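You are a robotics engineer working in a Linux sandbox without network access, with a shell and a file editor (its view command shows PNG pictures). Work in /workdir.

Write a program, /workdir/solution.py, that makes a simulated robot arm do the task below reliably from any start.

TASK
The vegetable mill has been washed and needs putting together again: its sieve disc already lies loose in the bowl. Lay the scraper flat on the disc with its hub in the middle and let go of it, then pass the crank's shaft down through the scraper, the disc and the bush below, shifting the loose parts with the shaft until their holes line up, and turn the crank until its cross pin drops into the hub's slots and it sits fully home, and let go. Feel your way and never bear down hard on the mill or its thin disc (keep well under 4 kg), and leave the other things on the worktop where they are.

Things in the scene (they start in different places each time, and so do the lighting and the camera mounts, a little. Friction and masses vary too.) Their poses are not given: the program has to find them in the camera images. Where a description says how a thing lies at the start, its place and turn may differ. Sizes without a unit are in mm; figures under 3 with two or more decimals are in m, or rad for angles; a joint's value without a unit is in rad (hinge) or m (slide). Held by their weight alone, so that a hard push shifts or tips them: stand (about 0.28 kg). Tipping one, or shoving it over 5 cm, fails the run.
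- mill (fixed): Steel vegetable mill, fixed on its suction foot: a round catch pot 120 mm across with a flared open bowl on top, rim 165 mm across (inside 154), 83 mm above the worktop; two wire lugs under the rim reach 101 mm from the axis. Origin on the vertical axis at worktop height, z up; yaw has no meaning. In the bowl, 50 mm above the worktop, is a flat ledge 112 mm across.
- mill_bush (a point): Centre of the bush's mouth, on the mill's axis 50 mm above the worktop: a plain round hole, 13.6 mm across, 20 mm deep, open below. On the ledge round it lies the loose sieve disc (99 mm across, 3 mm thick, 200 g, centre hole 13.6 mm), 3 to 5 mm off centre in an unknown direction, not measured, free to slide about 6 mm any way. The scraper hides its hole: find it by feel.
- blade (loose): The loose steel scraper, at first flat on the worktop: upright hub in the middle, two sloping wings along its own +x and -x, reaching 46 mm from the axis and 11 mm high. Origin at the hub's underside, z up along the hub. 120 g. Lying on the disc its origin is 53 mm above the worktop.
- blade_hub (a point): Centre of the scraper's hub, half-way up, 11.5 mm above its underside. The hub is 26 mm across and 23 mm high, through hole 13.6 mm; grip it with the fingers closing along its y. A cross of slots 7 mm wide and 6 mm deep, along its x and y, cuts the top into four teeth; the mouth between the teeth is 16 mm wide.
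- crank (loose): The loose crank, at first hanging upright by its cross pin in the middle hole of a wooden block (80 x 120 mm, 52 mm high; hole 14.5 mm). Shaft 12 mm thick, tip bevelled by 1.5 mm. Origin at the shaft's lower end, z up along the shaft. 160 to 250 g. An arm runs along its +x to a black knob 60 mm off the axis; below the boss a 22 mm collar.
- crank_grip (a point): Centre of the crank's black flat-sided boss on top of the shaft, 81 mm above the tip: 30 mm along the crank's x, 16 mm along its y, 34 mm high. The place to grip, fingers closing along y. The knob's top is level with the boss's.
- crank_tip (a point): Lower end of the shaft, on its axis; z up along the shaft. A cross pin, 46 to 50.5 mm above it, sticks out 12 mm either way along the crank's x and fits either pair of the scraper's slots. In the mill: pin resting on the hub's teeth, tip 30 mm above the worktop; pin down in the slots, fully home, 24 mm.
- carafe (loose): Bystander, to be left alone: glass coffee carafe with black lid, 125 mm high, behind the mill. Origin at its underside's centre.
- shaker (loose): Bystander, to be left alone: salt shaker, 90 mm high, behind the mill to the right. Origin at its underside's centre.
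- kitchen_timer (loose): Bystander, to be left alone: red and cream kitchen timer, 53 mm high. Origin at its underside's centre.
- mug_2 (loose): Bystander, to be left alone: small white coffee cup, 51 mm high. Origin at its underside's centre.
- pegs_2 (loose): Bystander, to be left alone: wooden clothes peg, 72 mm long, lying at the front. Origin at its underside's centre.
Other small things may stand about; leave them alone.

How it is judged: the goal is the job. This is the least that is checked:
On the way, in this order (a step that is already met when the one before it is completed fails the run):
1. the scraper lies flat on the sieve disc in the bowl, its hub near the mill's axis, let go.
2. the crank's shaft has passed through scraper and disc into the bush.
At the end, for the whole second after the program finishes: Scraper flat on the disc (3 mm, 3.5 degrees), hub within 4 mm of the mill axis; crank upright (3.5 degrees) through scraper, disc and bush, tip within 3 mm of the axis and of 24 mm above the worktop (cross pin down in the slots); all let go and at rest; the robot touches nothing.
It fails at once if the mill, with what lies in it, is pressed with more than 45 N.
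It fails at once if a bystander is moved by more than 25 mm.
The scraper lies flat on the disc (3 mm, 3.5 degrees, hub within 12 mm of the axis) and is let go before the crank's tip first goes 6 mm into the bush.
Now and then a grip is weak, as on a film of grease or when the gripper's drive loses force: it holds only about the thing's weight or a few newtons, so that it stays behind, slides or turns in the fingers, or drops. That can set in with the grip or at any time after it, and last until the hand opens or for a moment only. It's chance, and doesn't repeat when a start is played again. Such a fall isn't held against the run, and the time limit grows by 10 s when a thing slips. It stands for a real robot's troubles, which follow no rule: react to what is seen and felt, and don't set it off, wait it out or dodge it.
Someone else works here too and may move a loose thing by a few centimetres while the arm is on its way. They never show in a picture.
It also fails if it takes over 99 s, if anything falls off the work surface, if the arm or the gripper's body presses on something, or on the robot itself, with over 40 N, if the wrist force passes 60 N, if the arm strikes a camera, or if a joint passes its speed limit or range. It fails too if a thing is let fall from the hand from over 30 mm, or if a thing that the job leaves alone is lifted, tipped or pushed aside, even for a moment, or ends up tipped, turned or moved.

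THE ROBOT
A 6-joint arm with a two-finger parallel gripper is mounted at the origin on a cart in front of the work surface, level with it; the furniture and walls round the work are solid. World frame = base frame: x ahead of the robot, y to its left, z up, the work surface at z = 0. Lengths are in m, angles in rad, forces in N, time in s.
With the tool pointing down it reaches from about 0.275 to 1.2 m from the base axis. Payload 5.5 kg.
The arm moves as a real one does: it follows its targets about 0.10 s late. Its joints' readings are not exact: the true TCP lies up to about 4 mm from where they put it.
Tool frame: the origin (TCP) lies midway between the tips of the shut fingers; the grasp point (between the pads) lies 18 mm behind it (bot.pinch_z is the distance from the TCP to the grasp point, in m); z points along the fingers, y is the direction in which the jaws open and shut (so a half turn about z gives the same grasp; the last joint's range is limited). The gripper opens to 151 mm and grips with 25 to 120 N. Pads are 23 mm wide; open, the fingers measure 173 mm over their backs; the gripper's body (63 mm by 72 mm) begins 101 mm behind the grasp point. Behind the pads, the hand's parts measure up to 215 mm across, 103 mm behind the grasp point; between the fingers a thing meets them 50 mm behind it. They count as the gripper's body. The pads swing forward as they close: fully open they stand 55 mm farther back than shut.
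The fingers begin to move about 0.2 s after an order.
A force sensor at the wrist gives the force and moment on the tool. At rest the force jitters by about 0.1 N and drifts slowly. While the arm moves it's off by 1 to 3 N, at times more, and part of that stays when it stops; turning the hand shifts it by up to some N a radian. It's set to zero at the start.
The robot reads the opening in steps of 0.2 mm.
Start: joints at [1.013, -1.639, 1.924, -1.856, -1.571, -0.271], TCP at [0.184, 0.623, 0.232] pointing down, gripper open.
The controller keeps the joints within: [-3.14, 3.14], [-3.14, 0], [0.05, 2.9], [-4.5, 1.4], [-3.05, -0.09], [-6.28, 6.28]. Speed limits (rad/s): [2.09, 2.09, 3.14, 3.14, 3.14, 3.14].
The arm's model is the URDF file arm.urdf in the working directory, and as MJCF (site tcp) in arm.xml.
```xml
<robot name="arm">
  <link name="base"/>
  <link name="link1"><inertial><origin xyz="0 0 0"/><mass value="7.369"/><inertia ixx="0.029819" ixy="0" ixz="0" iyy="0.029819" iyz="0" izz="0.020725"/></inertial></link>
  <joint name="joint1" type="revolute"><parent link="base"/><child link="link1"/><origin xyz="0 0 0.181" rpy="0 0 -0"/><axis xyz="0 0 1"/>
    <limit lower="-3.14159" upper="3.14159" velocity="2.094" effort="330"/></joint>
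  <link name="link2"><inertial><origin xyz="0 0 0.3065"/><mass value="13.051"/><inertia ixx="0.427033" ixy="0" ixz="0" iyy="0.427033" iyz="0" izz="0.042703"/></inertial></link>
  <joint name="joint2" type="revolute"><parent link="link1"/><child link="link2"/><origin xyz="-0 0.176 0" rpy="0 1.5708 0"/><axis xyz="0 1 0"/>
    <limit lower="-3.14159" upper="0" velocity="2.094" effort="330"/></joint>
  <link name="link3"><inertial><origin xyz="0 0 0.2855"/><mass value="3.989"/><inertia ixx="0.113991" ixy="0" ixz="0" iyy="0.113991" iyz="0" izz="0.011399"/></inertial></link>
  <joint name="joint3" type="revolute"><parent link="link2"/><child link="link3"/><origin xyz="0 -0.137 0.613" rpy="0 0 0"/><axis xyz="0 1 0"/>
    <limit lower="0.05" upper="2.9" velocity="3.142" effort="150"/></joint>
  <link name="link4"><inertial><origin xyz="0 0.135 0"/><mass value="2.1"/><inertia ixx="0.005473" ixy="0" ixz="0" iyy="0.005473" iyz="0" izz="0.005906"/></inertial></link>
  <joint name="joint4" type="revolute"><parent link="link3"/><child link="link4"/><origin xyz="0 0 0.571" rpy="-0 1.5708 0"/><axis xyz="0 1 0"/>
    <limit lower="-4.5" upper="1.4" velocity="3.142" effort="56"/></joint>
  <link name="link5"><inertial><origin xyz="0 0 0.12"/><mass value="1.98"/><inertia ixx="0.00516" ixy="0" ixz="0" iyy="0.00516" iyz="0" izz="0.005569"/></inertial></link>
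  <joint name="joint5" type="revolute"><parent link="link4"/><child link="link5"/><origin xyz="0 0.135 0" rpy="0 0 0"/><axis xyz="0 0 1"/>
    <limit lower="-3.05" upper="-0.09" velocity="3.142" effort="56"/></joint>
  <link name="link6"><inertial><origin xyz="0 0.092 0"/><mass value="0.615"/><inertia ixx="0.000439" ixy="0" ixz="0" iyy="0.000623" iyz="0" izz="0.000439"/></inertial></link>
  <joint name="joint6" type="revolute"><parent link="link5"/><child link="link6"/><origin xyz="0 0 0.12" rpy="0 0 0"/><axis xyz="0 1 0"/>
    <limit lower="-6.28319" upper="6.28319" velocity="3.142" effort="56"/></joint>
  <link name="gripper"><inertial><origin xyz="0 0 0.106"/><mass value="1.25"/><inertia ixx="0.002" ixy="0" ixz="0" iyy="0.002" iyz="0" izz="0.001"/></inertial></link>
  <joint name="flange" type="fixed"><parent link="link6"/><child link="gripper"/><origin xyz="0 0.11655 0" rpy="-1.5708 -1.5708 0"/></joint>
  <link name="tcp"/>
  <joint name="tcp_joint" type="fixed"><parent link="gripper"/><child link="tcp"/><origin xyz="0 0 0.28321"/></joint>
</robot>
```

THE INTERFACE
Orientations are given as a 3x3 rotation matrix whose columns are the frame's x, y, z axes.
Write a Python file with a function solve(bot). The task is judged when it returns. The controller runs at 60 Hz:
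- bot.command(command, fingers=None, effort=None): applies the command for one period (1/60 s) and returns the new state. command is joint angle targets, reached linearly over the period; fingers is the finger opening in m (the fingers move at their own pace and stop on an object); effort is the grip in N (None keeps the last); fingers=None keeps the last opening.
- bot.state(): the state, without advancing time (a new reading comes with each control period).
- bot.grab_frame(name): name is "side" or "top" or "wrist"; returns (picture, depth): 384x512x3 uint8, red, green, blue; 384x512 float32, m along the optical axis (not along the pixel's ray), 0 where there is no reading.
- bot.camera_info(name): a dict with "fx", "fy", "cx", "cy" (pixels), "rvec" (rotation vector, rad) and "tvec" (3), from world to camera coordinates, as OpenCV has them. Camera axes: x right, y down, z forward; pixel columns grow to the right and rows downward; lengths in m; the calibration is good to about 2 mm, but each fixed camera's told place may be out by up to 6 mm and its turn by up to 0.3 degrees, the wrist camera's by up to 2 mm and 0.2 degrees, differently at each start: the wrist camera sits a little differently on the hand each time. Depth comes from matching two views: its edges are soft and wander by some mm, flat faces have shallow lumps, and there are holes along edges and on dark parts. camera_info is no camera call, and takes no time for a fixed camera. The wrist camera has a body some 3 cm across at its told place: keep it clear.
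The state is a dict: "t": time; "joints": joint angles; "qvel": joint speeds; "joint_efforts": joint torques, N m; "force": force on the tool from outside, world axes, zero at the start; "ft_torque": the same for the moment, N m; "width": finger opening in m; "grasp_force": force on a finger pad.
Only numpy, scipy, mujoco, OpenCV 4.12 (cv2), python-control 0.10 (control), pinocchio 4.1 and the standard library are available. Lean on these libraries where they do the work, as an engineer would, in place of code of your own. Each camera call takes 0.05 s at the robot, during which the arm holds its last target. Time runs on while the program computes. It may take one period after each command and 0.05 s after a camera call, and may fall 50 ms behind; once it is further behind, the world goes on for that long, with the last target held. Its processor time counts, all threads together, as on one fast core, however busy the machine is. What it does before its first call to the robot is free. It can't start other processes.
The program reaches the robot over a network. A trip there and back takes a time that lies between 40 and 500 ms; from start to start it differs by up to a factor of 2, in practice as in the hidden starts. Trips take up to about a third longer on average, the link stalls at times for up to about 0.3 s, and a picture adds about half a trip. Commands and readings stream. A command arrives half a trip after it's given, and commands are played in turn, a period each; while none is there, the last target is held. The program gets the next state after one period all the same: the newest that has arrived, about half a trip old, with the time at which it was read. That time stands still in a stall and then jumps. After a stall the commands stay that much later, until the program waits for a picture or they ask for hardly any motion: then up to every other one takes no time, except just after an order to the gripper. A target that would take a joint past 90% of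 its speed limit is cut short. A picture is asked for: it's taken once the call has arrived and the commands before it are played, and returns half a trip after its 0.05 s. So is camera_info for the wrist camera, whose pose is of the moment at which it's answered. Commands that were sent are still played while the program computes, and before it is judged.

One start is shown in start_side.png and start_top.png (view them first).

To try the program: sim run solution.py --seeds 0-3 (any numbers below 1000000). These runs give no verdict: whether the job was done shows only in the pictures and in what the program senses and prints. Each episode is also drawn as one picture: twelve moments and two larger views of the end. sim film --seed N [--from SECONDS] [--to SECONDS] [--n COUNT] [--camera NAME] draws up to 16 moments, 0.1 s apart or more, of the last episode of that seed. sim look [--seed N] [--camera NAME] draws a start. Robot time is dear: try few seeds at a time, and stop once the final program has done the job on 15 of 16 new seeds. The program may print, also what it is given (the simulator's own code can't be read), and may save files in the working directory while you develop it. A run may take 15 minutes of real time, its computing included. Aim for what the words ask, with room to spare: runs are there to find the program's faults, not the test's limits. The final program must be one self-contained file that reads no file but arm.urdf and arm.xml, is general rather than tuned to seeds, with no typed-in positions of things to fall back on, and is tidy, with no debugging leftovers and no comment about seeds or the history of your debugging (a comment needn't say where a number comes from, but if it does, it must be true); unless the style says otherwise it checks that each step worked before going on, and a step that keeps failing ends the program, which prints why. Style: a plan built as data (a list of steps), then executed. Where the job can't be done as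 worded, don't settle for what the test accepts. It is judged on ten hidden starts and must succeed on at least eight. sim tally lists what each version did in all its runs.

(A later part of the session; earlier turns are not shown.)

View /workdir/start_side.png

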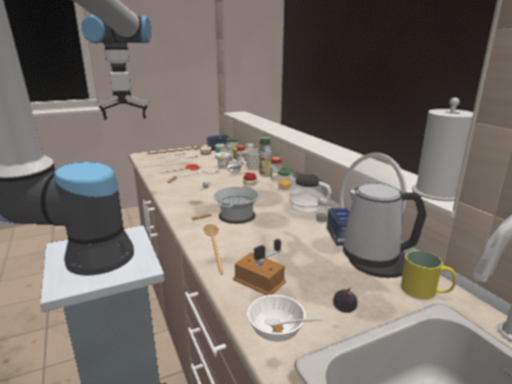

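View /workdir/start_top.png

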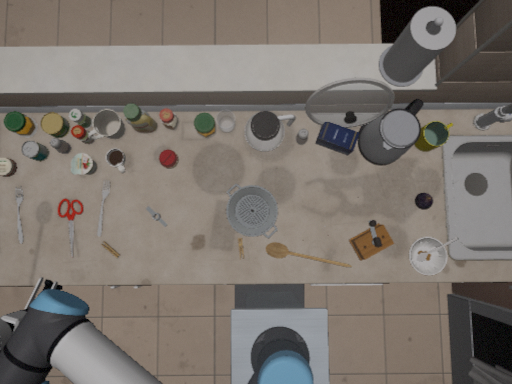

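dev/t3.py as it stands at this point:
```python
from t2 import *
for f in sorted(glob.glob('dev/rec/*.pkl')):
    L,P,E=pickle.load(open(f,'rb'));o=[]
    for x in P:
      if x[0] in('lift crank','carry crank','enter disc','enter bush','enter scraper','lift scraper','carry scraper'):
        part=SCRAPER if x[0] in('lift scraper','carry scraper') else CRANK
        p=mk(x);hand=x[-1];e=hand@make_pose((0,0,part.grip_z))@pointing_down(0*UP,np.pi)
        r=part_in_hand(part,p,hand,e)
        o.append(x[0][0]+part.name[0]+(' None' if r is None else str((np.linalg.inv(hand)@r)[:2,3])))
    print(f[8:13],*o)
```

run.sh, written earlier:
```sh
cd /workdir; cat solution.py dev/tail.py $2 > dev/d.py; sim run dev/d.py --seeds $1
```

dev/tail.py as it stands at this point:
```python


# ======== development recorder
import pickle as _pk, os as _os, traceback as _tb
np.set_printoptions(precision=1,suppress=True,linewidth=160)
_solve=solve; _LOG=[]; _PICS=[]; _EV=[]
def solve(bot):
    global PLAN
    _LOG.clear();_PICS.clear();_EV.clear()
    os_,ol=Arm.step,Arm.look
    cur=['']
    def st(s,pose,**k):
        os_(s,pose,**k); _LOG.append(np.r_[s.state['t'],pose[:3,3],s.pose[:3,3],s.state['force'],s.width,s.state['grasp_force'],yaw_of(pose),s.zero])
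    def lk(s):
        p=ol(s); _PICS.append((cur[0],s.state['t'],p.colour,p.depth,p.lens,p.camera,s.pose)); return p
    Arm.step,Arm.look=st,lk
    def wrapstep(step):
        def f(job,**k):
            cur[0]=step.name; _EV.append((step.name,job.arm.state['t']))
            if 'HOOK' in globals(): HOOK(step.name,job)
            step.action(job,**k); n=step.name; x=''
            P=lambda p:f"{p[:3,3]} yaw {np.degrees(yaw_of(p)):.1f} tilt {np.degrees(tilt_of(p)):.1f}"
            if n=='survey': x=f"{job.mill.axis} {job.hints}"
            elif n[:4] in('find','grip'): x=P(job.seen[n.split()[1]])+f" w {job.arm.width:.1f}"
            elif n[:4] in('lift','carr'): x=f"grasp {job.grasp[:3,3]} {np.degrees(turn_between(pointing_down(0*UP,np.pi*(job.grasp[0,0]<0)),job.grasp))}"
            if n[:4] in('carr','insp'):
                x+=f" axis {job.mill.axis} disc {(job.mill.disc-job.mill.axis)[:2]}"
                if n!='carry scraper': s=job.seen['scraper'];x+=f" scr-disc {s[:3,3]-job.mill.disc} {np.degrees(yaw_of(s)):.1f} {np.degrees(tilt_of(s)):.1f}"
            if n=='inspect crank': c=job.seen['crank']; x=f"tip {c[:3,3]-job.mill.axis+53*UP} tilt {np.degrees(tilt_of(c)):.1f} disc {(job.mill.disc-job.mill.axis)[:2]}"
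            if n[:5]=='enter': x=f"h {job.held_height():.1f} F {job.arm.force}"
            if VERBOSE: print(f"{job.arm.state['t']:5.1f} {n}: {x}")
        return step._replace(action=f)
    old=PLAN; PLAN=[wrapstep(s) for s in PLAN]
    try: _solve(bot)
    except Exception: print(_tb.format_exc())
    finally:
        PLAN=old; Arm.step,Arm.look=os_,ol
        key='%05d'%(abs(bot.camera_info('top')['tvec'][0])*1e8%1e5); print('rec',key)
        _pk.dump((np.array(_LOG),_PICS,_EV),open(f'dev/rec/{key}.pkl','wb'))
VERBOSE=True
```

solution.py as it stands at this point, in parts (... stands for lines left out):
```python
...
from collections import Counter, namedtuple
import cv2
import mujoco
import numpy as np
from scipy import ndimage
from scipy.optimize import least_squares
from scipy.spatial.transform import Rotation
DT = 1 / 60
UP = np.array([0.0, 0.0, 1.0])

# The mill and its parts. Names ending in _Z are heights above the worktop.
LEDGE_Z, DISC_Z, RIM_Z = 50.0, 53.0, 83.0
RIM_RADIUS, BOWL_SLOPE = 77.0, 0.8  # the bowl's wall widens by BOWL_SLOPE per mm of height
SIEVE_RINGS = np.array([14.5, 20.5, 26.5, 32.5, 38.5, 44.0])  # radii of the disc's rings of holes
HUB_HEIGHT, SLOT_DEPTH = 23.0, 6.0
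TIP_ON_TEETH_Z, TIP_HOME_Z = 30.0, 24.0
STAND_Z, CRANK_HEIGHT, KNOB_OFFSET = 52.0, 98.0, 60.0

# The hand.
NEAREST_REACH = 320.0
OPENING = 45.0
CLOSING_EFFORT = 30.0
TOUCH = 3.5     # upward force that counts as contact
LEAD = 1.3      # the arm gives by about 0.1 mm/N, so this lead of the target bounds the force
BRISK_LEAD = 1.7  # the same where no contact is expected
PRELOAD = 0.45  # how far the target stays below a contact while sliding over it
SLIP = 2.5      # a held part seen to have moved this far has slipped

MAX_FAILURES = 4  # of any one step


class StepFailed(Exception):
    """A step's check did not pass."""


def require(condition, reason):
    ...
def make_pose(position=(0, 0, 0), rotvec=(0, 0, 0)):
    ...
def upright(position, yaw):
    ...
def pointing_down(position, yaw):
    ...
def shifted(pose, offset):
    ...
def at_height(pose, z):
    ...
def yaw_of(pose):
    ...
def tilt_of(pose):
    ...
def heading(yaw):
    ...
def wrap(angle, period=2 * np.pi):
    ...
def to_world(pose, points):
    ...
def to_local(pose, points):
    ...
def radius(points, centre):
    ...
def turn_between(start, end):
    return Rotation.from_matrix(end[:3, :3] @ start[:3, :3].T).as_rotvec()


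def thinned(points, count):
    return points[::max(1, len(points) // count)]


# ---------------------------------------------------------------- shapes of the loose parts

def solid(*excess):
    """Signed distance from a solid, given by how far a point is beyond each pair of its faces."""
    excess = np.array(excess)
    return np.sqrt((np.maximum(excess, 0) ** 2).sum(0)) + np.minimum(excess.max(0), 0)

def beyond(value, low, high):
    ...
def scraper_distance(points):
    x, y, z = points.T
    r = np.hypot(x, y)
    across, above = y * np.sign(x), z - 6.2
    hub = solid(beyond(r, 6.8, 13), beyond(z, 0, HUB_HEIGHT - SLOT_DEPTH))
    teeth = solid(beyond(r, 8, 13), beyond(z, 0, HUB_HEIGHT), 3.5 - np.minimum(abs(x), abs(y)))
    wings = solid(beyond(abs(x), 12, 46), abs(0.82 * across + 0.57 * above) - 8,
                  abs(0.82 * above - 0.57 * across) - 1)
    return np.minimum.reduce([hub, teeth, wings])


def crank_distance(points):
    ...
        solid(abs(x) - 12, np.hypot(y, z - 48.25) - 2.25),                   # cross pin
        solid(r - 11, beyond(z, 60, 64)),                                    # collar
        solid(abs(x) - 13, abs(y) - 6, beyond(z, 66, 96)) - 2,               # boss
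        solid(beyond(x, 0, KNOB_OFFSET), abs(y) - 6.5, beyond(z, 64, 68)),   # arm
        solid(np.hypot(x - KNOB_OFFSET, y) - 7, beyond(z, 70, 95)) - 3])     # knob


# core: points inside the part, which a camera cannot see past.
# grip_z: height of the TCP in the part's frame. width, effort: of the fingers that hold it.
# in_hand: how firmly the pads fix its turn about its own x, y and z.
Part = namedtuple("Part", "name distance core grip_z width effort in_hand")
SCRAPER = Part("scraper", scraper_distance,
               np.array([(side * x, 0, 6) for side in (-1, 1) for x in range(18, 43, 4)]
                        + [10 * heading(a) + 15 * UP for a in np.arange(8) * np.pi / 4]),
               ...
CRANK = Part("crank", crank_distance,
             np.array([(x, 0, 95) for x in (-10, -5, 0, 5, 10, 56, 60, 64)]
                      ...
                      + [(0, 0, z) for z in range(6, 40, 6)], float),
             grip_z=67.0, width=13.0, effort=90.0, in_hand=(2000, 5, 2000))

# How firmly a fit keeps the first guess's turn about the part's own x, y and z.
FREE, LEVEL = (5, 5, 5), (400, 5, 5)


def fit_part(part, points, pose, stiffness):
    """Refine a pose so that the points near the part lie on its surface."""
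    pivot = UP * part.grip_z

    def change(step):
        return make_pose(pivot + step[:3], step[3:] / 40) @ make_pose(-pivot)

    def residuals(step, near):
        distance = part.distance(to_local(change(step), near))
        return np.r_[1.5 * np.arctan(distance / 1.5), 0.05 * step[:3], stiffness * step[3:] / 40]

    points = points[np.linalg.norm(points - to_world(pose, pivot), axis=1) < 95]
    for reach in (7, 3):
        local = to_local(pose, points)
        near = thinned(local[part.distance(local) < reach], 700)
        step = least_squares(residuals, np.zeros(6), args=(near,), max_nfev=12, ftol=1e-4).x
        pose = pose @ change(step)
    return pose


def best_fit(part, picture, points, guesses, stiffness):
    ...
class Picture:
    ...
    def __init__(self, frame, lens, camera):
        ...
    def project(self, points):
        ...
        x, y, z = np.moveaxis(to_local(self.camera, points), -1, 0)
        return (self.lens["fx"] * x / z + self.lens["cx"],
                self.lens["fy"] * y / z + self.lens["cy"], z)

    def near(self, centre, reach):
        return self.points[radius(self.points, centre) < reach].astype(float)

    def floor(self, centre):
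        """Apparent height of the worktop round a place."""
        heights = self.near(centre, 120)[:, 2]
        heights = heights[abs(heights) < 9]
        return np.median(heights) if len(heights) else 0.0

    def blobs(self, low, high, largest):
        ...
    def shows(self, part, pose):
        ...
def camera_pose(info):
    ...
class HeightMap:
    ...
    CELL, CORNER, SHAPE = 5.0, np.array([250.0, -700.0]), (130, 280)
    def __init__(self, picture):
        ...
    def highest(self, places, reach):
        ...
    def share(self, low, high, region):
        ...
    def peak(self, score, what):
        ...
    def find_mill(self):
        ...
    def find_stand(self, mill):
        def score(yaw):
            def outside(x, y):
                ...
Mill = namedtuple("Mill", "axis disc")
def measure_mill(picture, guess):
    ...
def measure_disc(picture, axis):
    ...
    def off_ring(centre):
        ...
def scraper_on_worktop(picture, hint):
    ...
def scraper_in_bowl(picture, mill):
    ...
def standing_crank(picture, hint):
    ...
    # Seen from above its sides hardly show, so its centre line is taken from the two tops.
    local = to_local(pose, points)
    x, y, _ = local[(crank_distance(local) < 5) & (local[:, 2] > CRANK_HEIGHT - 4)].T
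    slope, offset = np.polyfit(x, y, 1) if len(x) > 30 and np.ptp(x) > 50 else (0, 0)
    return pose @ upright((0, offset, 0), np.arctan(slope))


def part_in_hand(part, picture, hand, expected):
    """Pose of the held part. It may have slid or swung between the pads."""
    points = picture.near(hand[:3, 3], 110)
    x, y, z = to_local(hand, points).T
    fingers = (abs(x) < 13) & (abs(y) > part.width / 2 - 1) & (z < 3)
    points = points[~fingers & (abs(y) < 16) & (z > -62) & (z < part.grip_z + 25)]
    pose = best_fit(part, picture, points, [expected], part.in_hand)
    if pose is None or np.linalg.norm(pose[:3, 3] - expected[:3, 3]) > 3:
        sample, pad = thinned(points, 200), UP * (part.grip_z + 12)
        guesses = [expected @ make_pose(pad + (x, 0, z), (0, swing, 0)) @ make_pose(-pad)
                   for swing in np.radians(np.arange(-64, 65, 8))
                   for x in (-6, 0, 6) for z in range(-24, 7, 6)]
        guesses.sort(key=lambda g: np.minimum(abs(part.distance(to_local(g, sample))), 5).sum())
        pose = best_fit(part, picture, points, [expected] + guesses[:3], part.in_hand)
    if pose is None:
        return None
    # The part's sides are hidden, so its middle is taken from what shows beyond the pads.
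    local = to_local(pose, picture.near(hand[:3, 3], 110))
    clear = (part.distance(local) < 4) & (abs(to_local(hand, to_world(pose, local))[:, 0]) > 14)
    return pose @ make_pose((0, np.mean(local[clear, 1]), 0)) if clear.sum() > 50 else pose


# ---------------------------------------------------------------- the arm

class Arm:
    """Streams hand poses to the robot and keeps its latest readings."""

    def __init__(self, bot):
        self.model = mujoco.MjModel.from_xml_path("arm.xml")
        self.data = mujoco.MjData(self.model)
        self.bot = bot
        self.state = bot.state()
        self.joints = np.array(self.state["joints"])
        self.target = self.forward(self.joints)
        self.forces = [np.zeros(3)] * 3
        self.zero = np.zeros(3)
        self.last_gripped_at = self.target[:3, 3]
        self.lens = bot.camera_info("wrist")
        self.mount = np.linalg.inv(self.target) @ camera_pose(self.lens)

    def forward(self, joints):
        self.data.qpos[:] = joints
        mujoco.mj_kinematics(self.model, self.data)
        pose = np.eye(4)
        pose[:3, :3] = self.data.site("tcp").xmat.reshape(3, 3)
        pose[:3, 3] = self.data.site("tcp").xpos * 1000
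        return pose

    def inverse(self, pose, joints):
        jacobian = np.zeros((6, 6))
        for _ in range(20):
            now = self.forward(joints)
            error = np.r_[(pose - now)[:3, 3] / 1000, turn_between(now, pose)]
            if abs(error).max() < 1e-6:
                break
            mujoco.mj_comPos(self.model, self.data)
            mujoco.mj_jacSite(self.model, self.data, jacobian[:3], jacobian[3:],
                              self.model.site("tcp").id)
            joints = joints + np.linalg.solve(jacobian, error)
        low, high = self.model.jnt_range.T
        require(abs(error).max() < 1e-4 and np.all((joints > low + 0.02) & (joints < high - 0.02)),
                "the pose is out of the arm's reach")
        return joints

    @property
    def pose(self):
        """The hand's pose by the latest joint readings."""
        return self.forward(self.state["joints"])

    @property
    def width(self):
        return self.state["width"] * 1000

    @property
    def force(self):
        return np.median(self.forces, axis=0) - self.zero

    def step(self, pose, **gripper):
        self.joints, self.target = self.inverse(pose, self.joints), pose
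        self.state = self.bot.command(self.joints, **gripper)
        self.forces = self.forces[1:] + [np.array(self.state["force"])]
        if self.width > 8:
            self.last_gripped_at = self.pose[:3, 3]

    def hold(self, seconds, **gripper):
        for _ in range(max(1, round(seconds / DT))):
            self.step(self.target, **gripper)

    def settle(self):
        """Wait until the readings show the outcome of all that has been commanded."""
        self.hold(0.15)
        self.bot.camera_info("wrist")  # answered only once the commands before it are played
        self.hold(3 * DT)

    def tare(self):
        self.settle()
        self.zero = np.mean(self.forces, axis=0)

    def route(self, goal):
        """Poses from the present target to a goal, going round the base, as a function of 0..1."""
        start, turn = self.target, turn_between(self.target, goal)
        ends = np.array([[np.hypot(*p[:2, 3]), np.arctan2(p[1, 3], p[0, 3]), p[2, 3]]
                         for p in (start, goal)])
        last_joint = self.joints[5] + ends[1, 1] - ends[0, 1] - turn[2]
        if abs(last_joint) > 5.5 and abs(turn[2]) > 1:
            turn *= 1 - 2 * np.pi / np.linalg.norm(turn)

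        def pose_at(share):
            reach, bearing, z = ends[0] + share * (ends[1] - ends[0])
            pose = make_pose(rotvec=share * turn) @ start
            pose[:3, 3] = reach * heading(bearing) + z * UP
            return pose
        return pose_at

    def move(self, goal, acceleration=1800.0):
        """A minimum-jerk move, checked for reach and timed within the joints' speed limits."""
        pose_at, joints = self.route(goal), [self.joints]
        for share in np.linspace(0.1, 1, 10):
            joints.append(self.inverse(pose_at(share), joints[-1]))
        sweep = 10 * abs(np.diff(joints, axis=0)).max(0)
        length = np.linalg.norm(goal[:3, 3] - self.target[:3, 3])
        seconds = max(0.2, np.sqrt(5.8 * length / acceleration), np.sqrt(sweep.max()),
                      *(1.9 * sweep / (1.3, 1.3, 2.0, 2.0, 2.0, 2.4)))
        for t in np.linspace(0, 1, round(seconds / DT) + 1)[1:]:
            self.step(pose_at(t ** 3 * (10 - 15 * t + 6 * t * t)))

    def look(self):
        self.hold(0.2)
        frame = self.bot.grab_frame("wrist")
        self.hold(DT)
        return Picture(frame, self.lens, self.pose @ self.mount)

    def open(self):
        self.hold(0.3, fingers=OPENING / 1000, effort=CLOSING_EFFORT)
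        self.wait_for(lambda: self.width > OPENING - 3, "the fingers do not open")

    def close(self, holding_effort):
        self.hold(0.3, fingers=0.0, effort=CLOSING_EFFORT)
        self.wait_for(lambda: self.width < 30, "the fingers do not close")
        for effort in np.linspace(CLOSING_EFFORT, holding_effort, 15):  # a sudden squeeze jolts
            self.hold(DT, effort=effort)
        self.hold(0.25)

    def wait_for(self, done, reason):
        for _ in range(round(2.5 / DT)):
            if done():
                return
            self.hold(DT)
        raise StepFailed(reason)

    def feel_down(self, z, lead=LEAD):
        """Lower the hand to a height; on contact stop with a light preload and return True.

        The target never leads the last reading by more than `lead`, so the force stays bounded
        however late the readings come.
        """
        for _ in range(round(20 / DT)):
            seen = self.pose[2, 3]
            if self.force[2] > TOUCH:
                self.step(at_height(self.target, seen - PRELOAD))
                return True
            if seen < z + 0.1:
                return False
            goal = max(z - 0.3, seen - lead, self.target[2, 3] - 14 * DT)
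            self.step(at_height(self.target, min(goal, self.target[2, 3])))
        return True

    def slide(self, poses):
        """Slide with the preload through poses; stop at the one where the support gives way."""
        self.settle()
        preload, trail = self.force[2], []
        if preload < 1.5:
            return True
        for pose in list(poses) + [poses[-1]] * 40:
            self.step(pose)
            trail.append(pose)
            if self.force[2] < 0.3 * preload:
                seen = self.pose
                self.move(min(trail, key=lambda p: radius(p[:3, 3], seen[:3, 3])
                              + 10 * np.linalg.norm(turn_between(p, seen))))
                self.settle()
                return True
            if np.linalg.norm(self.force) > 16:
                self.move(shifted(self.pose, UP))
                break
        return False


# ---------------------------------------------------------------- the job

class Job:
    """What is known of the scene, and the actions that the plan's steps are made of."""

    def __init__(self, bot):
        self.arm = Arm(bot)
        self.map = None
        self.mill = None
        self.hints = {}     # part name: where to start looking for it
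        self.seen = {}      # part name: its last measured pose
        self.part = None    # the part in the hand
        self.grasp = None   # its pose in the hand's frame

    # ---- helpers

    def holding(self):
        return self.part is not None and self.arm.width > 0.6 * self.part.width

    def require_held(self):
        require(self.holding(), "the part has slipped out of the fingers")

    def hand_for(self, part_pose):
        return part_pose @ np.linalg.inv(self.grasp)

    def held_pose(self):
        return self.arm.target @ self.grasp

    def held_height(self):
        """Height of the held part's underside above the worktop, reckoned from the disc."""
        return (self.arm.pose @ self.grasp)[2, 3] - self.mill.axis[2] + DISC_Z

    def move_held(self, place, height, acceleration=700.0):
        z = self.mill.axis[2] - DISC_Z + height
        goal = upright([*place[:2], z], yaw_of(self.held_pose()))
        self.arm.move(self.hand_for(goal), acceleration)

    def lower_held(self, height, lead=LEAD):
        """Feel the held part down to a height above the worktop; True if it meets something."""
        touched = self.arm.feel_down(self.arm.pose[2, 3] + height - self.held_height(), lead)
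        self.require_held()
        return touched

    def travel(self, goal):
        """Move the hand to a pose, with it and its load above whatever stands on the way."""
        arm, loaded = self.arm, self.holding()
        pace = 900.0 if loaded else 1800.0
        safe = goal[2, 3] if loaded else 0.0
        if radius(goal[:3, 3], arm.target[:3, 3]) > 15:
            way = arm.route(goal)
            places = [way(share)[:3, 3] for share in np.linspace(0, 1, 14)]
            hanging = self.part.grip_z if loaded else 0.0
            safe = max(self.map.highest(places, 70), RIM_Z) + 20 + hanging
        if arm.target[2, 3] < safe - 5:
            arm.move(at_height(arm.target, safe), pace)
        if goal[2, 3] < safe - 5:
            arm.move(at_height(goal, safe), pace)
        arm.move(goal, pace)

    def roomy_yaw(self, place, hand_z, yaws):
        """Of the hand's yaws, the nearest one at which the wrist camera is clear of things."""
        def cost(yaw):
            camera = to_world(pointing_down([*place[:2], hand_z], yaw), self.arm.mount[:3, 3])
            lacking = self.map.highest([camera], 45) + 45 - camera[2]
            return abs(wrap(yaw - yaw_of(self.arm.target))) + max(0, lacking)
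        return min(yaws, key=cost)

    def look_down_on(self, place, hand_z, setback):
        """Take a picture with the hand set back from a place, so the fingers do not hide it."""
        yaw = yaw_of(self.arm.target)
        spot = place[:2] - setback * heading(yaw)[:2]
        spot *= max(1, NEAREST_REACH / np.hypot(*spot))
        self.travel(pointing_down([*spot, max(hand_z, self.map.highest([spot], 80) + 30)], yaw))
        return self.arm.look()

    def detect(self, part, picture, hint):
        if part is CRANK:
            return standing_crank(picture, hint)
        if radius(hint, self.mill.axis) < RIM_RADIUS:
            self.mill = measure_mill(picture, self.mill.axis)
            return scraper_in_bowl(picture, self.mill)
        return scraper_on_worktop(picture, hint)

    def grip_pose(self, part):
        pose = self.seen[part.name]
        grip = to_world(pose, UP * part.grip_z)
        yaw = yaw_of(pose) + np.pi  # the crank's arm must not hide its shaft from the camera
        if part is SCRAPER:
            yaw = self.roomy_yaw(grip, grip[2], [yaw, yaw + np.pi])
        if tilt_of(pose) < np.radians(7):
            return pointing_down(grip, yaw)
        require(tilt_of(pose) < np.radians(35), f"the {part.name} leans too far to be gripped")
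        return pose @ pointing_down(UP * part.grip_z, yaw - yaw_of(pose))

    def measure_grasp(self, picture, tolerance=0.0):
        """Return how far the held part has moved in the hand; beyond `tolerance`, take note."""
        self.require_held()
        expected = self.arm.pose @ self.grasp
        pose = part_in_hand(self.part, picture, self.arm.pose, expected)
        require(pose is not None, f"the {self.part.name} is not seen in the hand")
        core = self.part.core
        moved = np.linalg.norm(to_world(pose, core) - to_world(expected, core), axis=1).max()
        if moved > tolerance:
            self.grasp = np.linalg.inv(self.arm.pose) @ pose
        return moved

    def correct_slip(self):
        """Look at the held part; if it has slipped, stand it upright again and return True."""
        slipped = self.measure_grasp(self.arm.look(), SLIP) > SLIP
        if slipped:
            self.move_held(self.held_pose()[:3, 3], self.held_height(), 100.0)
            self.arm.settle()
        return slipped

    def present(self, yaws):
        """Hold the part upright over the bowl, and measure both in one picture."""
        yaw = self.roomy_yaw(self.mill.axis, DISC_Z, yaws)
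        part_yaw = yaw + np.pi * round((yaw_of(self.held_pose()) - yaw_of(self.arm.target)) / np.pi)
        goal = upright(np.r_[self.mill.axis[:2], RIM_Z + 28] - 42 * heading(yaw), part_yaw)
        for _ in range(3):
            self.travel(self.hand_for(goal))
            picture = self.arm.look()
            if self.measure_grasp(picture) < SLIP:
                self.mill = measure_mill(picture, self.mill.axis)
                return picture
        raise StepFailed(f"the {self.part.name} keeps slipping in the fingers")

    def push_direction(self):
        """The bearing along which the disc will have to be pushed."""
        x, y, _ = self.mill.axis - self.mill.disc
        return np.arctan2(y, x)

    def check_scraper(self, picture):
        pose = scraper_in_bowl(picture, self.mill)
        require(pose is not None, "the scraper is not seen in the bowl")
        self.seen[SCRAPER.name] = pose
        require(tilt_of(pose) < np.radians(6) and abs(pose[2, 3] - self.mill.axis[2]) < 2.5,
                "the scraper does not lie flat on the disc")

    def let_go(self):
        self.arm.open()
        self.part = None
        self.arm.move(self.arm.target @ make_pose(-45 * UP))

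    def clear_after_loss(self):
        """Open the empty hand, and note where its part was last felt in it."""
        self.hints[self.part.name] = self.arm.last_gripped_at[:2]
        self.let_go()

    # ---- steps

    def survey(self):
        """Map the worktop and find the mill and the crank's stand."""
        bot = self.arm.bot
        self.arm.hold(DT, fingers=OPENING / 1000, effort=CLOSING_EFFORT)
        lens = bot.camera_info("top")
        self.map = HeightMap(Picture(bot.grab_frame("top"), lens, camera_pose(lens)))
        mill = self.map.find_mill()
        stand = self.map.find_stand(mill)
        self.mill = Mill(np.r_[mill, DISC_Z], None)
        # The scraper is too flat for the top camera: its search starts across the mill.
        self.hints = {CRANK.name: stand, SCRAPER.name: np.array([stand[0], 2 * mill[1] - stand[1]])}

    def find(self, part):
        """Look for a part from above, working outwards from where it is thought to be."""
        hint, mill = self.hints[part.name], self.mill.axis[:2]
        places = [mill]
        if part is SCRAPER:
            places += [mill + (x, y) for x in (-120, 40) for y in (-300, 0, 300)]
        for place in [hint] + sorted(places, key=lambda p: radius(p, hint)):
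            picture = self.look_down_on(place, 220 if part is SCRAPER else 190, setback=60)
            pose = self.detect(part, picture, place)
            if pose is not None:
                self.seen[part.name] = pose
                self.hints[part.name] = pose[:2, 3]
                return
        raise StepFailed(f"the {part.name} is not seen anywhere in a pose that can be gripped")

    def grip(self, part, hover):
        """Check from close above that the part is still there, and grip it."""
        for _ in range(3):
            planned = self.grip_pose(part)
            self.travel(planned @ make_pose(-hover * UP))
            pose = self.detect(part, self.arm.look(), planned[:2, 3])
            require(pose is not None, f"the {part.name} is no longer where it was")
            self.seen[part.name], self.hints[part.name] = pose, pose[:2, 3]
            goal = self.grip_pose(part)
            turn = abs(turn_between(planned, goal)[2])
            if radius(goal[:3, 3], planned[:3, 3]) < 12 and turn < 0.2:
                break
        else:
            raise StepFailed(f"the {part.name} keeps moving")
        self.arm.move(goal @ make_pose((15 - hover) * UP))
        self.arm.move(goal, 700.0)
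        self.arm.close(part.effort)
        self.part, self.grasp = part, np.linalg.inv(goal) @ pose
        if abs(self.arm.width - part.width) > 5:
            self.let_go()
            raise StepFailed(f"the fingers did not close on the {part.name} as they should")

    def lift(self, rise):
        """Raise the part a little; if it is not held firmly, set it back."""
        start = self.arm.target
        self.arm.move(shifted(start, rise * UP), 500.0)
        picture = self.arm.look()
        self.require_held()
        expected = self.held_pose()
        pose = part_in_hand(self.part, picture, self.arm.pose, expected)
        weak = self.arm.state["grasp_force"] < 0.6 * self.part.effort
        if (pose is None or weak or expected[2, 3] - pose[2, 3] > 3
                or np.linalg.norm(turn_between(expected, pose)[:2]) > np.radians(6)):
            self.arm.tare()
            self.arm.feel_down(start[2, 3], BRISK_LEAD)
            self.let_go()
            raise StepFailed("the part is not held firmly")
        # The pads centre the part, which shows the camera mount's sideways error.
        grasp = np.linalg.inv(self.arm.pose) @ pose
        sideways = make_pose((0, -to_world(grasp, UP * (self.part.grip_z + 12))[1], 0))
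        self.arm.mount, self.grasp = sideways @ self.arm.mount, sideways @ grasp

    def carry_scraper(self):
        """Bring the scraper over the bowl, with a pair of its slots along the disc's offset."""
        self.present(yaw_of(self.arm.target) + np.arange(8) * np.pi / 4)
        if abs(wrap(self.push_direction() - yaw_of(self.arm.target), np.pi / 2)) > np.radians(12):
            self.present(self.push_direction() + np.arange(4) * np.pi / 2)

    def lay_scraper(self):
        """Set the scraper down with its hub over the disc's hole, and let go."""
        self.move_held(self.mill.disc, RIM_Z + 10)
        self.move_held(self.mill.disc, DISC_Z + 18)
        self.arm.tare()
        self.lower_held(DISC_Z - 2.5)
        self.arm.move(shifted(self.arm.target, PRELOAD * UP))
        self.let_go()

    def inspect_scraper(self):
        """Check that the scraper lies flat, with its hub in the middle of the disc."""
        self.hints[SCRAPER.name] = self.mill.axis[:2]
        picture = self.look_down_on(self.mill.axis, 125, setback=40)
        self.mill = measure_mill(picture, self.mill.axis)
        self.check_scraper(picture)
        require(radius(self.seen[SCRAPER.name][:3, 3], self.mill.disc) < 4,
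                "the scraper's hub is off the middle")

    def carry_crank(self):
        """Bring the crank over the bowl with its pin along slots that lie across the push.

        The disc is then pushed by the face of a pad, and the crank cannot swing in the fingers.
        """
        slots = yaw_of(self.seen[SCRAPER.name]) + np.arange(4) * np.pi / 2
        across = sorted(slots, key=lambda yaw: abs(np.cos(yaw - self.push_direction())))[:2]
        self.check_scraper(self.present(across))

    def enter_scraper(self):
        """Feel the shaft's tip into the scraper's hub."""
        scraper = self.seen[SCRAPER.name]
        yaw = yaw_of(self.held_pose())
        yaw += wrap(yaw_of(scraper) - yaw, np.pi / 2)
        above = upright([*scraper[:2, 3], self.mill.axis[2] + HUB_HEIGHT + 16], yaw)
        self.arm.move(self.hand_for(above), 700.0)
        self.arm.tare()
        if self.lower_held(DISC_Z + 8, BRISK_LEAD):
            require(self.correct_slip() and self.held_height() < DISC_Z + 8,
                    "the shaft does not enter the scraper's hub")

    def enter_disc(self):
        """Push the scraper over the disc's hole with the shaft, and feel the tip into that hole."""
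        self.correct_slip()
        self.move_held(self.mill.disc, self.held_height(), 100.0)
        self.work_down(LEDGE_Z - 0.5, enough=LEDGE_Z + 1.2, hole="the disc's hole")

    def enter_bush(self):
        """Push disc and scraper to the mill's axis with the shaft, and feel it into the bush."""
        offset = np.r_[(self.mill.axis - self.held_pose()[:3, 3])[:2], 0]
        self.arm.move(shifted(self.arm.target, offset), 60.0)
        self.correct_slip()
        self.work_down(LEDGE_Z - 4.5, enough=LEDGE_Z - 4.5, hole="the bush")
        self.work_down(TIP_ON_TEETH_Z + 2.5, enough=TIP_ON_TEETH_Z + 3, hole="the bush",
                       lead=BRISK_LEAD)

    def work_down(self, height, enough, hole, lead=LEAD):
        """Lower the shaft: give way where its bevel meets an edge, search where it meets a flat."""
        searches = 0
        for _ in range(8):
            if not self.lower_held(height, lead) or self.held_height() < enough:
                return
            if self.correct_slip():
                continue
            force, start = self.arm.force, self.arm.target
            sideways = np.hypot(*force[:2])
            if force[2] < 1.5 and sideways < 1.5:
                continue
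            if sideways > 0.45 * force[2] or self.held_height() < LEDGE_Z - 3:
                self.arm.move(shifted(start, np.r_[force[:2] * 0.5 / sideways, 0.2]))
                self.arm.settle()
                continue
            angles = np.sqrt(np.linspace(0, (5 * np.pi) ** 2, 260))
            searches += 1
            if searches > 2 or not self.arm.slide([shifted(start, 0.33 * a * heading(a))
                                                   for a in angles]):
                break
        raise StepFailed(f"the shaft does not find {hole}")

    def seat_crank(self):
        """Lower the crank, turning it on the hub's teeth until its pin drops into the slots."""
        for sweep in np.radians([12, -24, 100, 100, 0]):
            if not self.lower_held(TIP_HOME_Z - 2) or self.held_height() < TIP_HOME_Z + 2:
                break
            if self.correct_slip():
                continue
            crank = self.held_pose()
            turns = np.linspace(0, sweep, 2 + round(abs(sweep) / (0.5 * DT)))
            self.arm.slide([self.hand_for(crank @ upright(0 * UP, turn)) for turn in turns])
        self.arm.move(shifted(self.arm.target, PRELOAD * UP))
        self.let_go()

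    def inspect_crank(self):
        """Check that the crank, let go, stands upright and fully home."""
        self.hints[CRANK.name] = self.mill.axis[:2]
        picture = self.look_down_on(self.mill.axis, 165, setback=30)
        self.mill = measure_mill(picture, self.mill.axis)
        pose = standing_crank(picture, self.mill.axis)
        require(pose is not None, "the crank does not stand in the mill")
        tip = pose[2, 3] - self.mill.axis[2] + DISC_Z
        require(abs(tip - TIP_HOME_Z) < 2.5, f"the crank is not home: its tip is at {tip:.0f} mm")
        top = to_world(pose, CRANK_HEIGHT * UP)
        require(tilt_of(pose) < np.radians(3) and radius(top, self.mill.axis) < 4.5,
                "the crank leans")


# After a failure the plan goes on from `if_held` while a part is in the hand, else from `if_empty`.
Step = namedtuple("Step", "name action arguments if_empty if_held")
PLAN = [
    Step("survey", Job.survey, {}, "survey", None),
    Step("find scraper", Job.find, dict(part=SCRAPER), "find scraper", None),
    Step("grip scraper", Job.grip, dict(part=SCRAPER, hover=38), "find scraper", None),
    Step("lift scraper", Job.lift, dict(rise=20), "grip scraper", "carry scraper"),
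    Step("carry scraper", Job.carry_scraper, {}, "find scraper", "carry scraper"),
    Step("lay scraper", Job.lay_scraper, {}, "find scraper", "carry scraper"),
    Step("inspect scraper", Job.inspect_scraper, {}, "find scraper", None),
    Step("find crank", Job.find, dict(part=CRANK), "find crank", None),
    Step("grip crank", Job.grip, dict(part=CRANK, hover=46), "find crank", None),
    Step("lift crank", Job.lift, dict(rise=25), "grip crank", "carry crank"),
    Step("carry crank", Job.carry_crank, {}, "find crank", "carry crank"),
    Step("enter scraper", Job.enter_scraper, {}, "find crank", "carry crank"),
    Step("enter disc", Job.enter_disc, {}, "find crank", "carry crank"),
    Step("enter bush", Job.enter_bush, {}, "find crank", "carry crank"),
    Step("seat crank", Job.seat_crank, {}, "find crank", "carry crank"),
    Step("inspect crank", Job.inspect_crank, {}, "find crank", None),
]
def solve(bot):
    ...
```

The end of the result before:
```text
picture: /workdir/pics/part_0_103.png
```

```bash
cd /workdir; cp solution.py dev/v1.py; python3 - <<'E'
s=open('solution.py').read()
def rep(a,b,n=1):
    global s
    assert s.count(a)==n,a
    s=s.replace(a,b)
def between(a,b,new):
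    global s
    i=s.index(a);j=s.index(b,i);s=s[:i]+new+s[j:]
rep("OPENING = 45.0\n","")
rep("HUB_HEIGHT, SLOT_DEPTH = 23.0, 6.0","LUG_RADIUS = 101.0\nHUB_HEIGHT, SLOT_DEPTH, WING_REACH = 23.0, 6.0, 46.0")
rep("beyond(abs(x), 12, 46)","beyond(abs(x), 12, WING_REACH)")
rep("shapes of the loose parts","shapes of the parts and the hand")
between("# core: points inside","def fit_part",'''def hand_distance(points, opening, camera):
    """Distance from the hand's outline, for points in the tool frame."""
    x, y, back = abs(points[:, 0]), abs(points[:, 1]) - opening / 2, -points[:, 2]
    return np.minimum.reduce([
        solid(x - 12, y - 11, beyond(back, 0, 50)),                          # fingers
        solid(x - 12, y - 17, beyond(back, 40, 70)),                         # knuckles
        solid(x - 21, y - 29, beyond(back, 63, 135)),                        # links
        solid(x - 36, abs(points[:, 1]) - 36, beyond(back, 119, 300)),       # body
        np.linalg.norm(points - camera, axis=1) - 28])


# A way to grip a part: the hand's pose in the part's frame, and how much it is worse than the
# plain grip, in mm of clearance.
Grip = namedtuple("Grip", "pose drawback")


def make_grip(height, turn, lean, drawback):
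    pose = pointing_down(height * UP, np.radians(turn)) @ make_pose(rotvec=(0, np.radians(lean), 0))
    return Grip(pose, drawback + abs(lean) / 5)


# core: points inside the part, which a camera cannot see past.
# grip_z: height of the TCP in the part's frame in the plain grip.
# opening: of the fingers before they close. width, effort: of the fingers that hold the part.
# in_hand: how firmly the pads fix its turn about the tool's x, y and z.
Part = namedtuple("Part", "name distance core grips grip_z opening width effort in_hand")
SCRAPER = Part(
    "scraper", scraper_distance,
    core=np.array([(side * x, 0, 6) for side in (-1, 1) for x in range(18, 43, 4)]
                  + [10 * heading(a) + 15 * UP for a in np.arange(8) * np.pi / 4]),
    # Where there is no room beside the wings, the hub can be gripped above them.
    grips=[make_grip(5.5 + abs(lean) / 5, turn, lean, 0) if turn % 180 == 0
           else make_grip(13 + abs(lean) / 20, turn, lean, 5)
           for turn in range(0, 360, 45) for lean in (0, -20, 20)],
    grip_z=5.5, opening=43.0, width=21.5, effort=55.0, in_hand=(2000, 20, 5))
CRANK = Part(
    "crank", crank_distance,
    core=np.array([(x, 0, 95) for x in (-10, -5, 0, 5, 10, 56, 60, 64)]
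                  + [(x, 0, 66) for x in range(20, 50, 5)]
                  + [(0, 0, z) for z in range(6, 40, 6)], float),
    grips=[make_grip(67, 180, 0, 0)],  # the crank's arm must not hide its shaft from the camera
    grip_z=67.0, opening=34.0, width=13.0, effort=90.0, in_hand=(2000, 5, 2000))

# How firmly a fit keeps the first guess's turn about the part's own x, y and z.
FREE, LEVEL = np.diag([5, 5, 5]), np.diag([400, 5, 5])


''')
rep("stiffness * step[3:] / 40","stiffness @ step[3:] / 40")
between("def part_in_hand","# ---------------------------------------------------------------- the arm",'''def part_in_hand(part, picture, hand, expected):
    """Pose of the held part. It may have slid or swung between the pads."""
    grasp = np.linalg.inv(hand) @ expected
    extent = abs(to_world(grasp, part.core)).max(0)
    points = picture.near(hand[:3, 3], 110)
    x, y, z = to_local(hand, points).T
    fingers = (abs(x) < 13) & (abs(y) > part.width / 2 - 1) & (z < 2)
    points = points[~fingers & (abs(y) < extent[1] + 14) & (z > -62) & (z < extent[2] + 25)]
    stiffness = np.diag(part.in_hand) @ grasp[:3, :3]
    pose = best_fit(part, picture, points, [expected], stiffness)
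    if pose is None or np.linalg.norm(pose[:3, 3] - expected[:3, 3]) > 3:
        sample, pad = thinned(points, 200), -12 * UP
        guesses = [hand @ make_pose(pad + (x, 0, z), (0, swing, 0)) @ make_pose(-pad) @ grasp
                   for swing in np.radians(np.arange(-64, 65, 8))
                   for x in (-6, 0, 6) for z in range(-6, 25, 6)]
        guesses.sort(key=lambda g: np.minimum(abs(part.distance(to_local(g, sample))), 5).sum())
        pose = best_fit(part, picture, points, [expected] + guesses[:3], stiffness)
    if pose is None:
        return None
    # The part's sides are hidden, so its middle is taken from what shows beyond the pads.
    local = to_local(pose, points)
    clear = (part.distance(local) < 4) & (abs(local[:, 0]) > 14)
    return pose @ make_pose((0, np.mean(local[clear, 1]), 0)) if clear.sum() > 50 else pose


def resting_pose(pose):
    """A measured pose, made level unless the part really leans."""
    return upright(pose[:3, 3], yaw_of(pose)) if tilt_of(pose) < np.radians(7) else pose


''')
rep('''    def floor(self, centre):''','''    def obstacles(self, centre, reach):
        """Points round a place, one to a 4 mm cell, with those of wires and other thin things."""
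        depth = np.where(self.valid, self.depth, np.float32(1e4))
        foremost = depth - cv2.erode(depth, np.ones((3, 3), np.uint8)) < 6
        points = self.xyz[self.valid & foremost]
        points = points[radius(points, centre) < reach].astype(float)
        return points[np.unique(np.floor(points / 4) @ (1e6, 1e3, 1), return_index=True)[1]]

    def floor(self, centre):''')
rep('''    def open(self):
        self.hold(0.3, fingers=OPENING / 1000, effort=CLOSING_EFFORT)
        self.wait_for(lambda: self.width > OPENING - 3, "the fingers do not open")
''','''    def open(self, opening):
        self.hold(DT, fingers=opening / 1000, effort=CLOSING_EFFORT)
        self.wait_for(lambda: abs(self.width - opening) < 2, "the fingers do not open")
''')
rep("self.arm.open()","self.arm.open(self.part.opening)")
rep("fingers=OPENING / 1000, effort=CLOSING_EFFORT)\n        lens","fingers=SCRAPER.opening / 1000, effort=CLOSING_EFFORT)\n        lens")
rep('''        self.hold(0.3, fingers=0.0, effort=CLOSING_EFFORT)
        self.wait_for(lambda: self.width < 30, "the fingers do not close")
''','''        self.hold(0.3, fingers=0.0, effort=CLOSING_EFFORT)
        self.wait_for(lambda: self.state["grasp_force"] > 3 or self.width < 5,
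                      "the fingers do not close")
''')
between("    def roomy_yaw","    def look_down_on","")
between("    def grip_pose","    def measure_grasp",'''    def choose_grip(self, part, pose, picture):
        """The grip on a part that leaves the hand enough room on its way down."""
        hand, camera = self.arm.pose, self.arm.mount[:3, 3]
        points = picture.obstacles(pose[:3, 3], 210)
        points = points[(points[:, 2] > pose[2, 3] + 5)
                        & (part.distance(to_local(pose, points)) > 8)
                        & (hand_distance(to_local(hand, points), self.arm.width, camera) > 15)]

        def clearance(grip):
            goal = resting_pose(pose) @ grip.pose
            hover = goal @ make_pose(-HOVER * UP)
            way = [goal, shifted(goal, 45 * UP)] + [shifted(hover, z * UP) for z in (0, 45, 90)]
            return min(hand_distance(to_local(place, points), part.opening, camera).min(initial=99)
                       for place in way)

        def drawback(grip):
            return grip.drawback + abs(turn_between(hand, pose @ grip.pose)[2])

        best, best_room, best_merit = None, None, -np.inf
        for grip in sorted(part.grips, key=drawback):
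            if ROOM - drawback(grip) <= best_merit:
                break
            room = clearance(grip)
            if min(room, ROOM) - drawback(grip) > best_merit:
                best, best_room, best_merit = grip, room, min(room, ROOM) - drawback(grip)
        require(best_room > 0, f"there is no room for the hand at the {part.name}")
        return best

''')
rep("CLOSING_EFFORT = 30.0\n","CLOSING_EFFORT = 30.0\nHOVER = 46.0    # how far short of a grip the hand stops for a last look\nROOM = 16.0     # clearance round the hand that is ample\n")
between("    def present(self","    def push_direction",'''    def present(self, yaws):
        """Hold the part upright over the bowl at one of some yaws; measure both in one picture."""
        axis = self.mill.axis

        def cost(yaw):
            camera = (self.hand_for(upright(axis, yaw)) @ self.arm.mount)[:3, 3]
            lacking = self.map.highest([camera], 45) + 60 - camera[2]
            return abs(wrap(yaw - yaw_of(self.held_pose()))) + max(0, lacking)

        goal = upright([*axis[:2], RIM_Z + 28], min(yaws, key=cost))
        goal = shifted(goal, -42 * heading(yaw_of(self.hand_for(goal))))
        for _ in range(3):
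            self.travel(self.hand_for(goal))
            picture = self.arm.look()
            if self.measure_grasp(picture) < SLIP:
                self.mill = measure_mill(picture, axis)
                return picture
        raise StepFailed(f"the {self.part.name} keeps slipping in the fingers")

    def leave_overhang(self):
        """Bring a scraper that lay beside the mill out from under its rim and lugs."""
        place, needed = self.held_pose()[:3, 3], LUG_RADIUS + WING_REACH + 8
        if place[2] < LEDGE_Z and radius(place, self.mill.axis) < needed:
            x, y, _ = place - self.mill.axis
            spots = [self.mill.axis + needed * heading(np.arctan2(y, x) + aside)
                     for aside in (0, -0.2, 0.2)]
            spot = min(spots, key=lambda p: max(15, self.map.highest([p], WING_REACH + 5)))
            self.arm.move(shifted(self.arm.target, np.r_[(spot - place)[:2], 0]), 500.0)

''')
between("    def find(self","    def lift(self",'''    def find(self, part):
        """Search for a part from above, outwards from where it is thought to be; choose a grip."""
        hint, mill = self.hints[part.name], self.mill.axis[:2]
        places = [mill]
        if part is SCRAPER:
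            places += [mill + (x, y) for x in (-120, 40) for y in (-300, 0, 300)]
        for place in [hint] + sorted(places, key=lambda p: radius(p, hint)):
            picture = self.look_down_on(place, 200, setback=70)
            pose = self.detect(part, picture, place)
            if pose is not None and radius(pose[:3, 3], place) > 40:  # see all round it
                picture = self.look_down_on(pose[:3, 3], 170, setback=70)
                pose = self.detect(part, picture, pose[:2, 3])
            if pose is not None:
                self.seen[part.name], self.hints[part.name] = pose, pose[:2, 3]
                self.chosen_grip = self.choose_grip(part, pose, picture)
                return
        raise StepFailed(f"the {part.name} is not seen anywhere in a pose that can be gripped")

    def grip(self, part):
        """Check from close above that the part is still there, and grip it."""
        before = self.seen[part.name]
        require(tilt_of(before) < np.radians(35), f"the {part.name} leans too far to be gripped")
        self.arm.open(part.opening)
        planned = resting_pose(before) @ self.chosen_grip.pose
        self.travel(planned @ make_pose(-HOVER * UP))
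        pose = self.detect(part, self.arm.look(), before[:2, 3])
        require(pose is not None, f"the {part.name} is no longer where it was")
        if part is SCRAPER and abs(wrap(yaw_of(pose) - yaw_of(before))) > np.pi / 2:
            pose = pose @ upright(0 * UP, np.pi)  # it looks the same after a half turn
        self.seen[part.name], self.hints[part.name] = pose, pose[:2, 3]
        goal = resting_pose(pose) @ self.chosen_grip.pose
        require(radius(goal[:3, 3], planned[:3, 3]) < 10
                and abs(turn_between(planned, goal)[2]) < 0.2, f"the {part.name} has been moved")
        self.arm.move(goal @ make_pose((10 - HOVER) * UP))
        self.arm.move(goal, 700.0)
        self.part, self.grasp = part, np.linalg.inv(goal) @ pose
        self.arm.close(part.effort)
        if abs(self.arm.width - part.width) > 6:
            self.let_go()
            raise StepFailed(f"the fingers did not close on the {part.name} as they should")

''')
rep('''        self.part = None    # the part in the hand
''','''        self.chosen_grip = None
        self.part = None    # the part in the hand
''')
rep('''        self.present(yaw_of(self.arm.target) + np.arange(8) * np.pi / 4)
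        if abs(wrap(self.push_direction() - yaw_of(self.arm.target), np.pi / 2)) > np.radians(12):
''','''        self.leave_overhang()
        self.present(yaw_of(self.held_pose()) + np.arange(8) * np.pi / 4)
        if abs(wrap(self.push_direction() - yaw_of(self.held_pose()), np.pi / 2)) > np.radians(12):
''')
rep("dict(part=SCRAPER, hover=38)","dict(part=SCRAPER)")
rep("dict(part=CRANK, hover=46)","dict(part=CRANK)")
rep("hanging = self.part.grip_z if loaded else 0.0","hanging = arm.target[2, 3] - self.held_pose()[2, 3] if loaded else 0.0")
rep("MAX_FAILURES = 4 ","MAX_FAILURES = 5 ")
open('solution.py','w').write(s)
t=open('dev/tail.py').read()
t=t.replace("c=job.seen['crank']; x=f\"tip {c[:3,3]-job.mill.axis+53*UP} tilt {np.degrees(tilt_of(c)):.1f} disc","x=f\"disc")
t=t.replace("            if n[:5]=='enter'","            if n[:4]=='find': g=job.chosen_grip; x+=f' grip z {g.pose[2,3]} turn {np.degrees(yaw_of(g.pose)):.0f} lean {np.degrees(np.arcsin(g.pose[2,0])):.0f} mill dist {radius(job.seen[n[5:]][:3,3],job.mill.axis):.0f}'\n            if n[:5]=='enter'")
open('dev/tail.py','w').write(t)
E
awk 'length>100{print FNR": "length}' solution.py; python3 dev/t3.py | cut -c1-150; bash dev/run.sh 103
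```

```text
09795 ls[-0.   0.2] cs[-0.2  0.5] lc[1.5 0. ] cc[ 1.2 -0.1] ec[1.3 0.1] ec[ 1.1 -0. ] ec[ 0.9 -0.4] ec[1.4 0.7] ec[ 0.9 -0.1] ec[ 0.8 -0.1]
251.0 ls[-0.3 -0.5] ls[ 0.5 -0.6] cs[ 0.4 -0.2] lc[1.1 0.2] cc[0.9 1.3]
25480 ls[0.3 0.6] cs[0.6 0.3] lc[1.1 0.2] cc[ 0.8 -1.2] ec[ 0.9 -1.6] ec[ 1.2 -1.3] ec[ 0.7 -1.3] ec[ 0.7 -1.4] ec[ 0.8 -1.3] ec[ 0.6 -1.8]
26548 ls[ 0.3 -1.3] cs[ 0.4 -1. ] lc[ 1.6 -0.1] cc[ 1.  -2.2] ec[ 1.5 -1.1] cc[ 1.2 -1.3] cc[ 0.9 -1.5] cc[ 1.3 -2.2] cc[ 1.3 -1.8] cc[ 0.9 -1.9] cc[ 
39581 ls[ 0.3 -2.2] cs[0.1 0. ] lc[0.9 0.3] cc[0.2 1.9] ec[0.4 1.4]
43766 ls[ 0.5 -0.8] cs[0.4 0.2] cs[0.2 0.1] lc[1.2 0.6] cc[0.9 0. ] ec[0.9 0.1] ec[1.5 0. ] lc[ 1.6 -0.7] cc[1.  0.1] ec[1.1 0.2] ec[1.7 0.1]
49124 ls[-0.1  0.2] cs[-0.2  0.2] lc[0.9 0.3] cc[0.6 1. ] ec[0.6 1.1] ec[0.9 1. ] ec[1.1 0.9]
49193 ls[-0.1 -0.1] cs[ 0.5 -0.7] lc[1.5 0.1] cc[1.2 1.8] ec[1.5 2.2] ec[1.1 1.6] ec[1.4 1.5] ec[1.6 1.7]
56137 ls[-0.5  0.1] cs None
64359 ls[ 0.5 -1. ] cs[ 0.5 -0.1] lc[ 1.1 -0.1] cc[ 0.6 -1.4] ec[ 1.  -1.3] ec[ 0.6 -0.8] ec[ 1.1 -1.3]
66116 ls[-0.1 -0.6] cs[-0.4 -0.3] lc[ 1.  -0.1] lc[ 1.3 -0.6] cc[0.8 0.9] ec[0.9 0.9] ec[2.3 1.2] ec[2.5 0.9] ec[2.2 1.4] ec[2.2 1.4] ec[2.4 1.3]
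70976 ls[ 0.  -0.8] cs[-0.1  0.1] cs[-0.1  0.1] lc[ 0.7 -0.1] cc[ 0.5 -0.3] ec[0.5 0.5] ec[ 0.7 -0.5] lc[1.1 0.3] cc[ 1.1 -0.2] ec[ 0.9 -0.1] ec[1.4 0
75910 ls[ 0.8 -1.1] cs[ 0.5 -0.2] lc[ 1.5 -0.4] lc[ 1.9 -0.1] cc[1.4 1.8] ec[1.4 1.5] ec[1.6 1.2] ec[1.8 1. ] ec[2.  1.4]
79710 ls[-0.1 -2.7] cs None ls[-0.6  0.2] cs[-0.6  0.1] lc[ 1. -0.] cc None
83340 ls[-0.3  0.1] cs[-0.3 -0.4] lc[1.4 0.1] cc[1.1 1.7] ec[1.  1.6] ec[1.3 0.9] ec[1.3 1.7]
seed 103: ran (54.91 s, 0.93 s of it while the program computed)
  peaks (forces smoothed over 0.04 s; joint_speed as a share of its limit): {'wrist_N': 15.62, 'joint_speed': 0.7}; upsets: ['blade was moved 18 mm at 3.0 s']
  printed:
      0.1 survey: [482.5 102.5  53. ] {'crank': array([ 507.5, -117.5]), 'scraper': array([507.5, 322.5])}
      4.5 find scraper: [564.2 188.    1.4] yaw -49.1 tilt 0.2 w 43.0 grip z 14.0 turn 135 lean -20 mill dist 118
    6.0 s, grip scraper: the scraper is no longer where it was
      7.5 find scraper: [564.3 188.1   1.4] yaw -48.0 tilt 0.9 w 43.0 grip z 14.0 turn 135 lean -20 mill dist 118
    9.0 s, grip scraper: the scraper is no longer where it was
     10.4 find scraper: [565.3 188.7   1.3] yaw -48.5 tilt 0.9 w 43.0 grip z 14.0 turn 135 lean -20 mill dist 120
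    12.0 s, grip scraper: the scraper is no longer where it was
     13.4 find scraper: [563.9 188.2   1.5] yaw -48.6 tilt 0.9 w 43.0 grip z 14.0 turn 135 lean -20 mill dist 118
     16.6 grip scraper: [563.1 189.8   1.8] yaw -48.2 tilt 0.4 w 20.8
     17.5 lift scraper: grasp [ 5.4 -0.1 13.4] [ -8.3  21.  -44.9]
     23.8 carry scraper: grasp [ 3.2 -1.2 14.2] [ -8.3  18.7 -40.5] axis [482.9  91.6  54.7] disc [-0.8  4.4]
     29.2 lay scraper: 
     30.2 inspect scraper:  axis [483.   91.   54.3] disc [-0.8  4.6] scr-disc [ 1.9  0.6 -0.2] -76.7 0.6
     31.7 find crank: [ 512.5 -127.9    6.9] yaw -31.9 tilt 0.2 w 43.0 grip z 67.0 turn 180 lean 0 mill dist 221
     35.5 grip crank: [ 513.8 -128.2    7.3] yaw -32.3 tilt 0.2 w 12.3
     36.4 lift crank: grasp [ 1.1 -0.1 67.9] [0.  0.5 0. ]
     39.0 carry crank: grasp [ 0.7 -0.5 68. ] [ 0.   0.1 -0. ] axis [487.1  92.9  54.2] disc [-1.7  4.6] scr-disc [ 3.   0.7 -0.5] -77.1 0.5
     43.6 enter scraper: h 61.0 F [ 0.  -0.3 -0.1]
     46.2 enter disc: h 49.6 F [-0.6 -1.2  5. ]
     50.2 enter bush: h 32.6 F [-1.  -1.1  2. ]
     52.7 seat crank: 
     53.5 inspect crank: disc [-0.3  2. ]
    The mill is assembled after 53.5 s.
    rec 42880
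seed 103 drawn, picture: /workdir/pics/film_31_103.png
1 run
```

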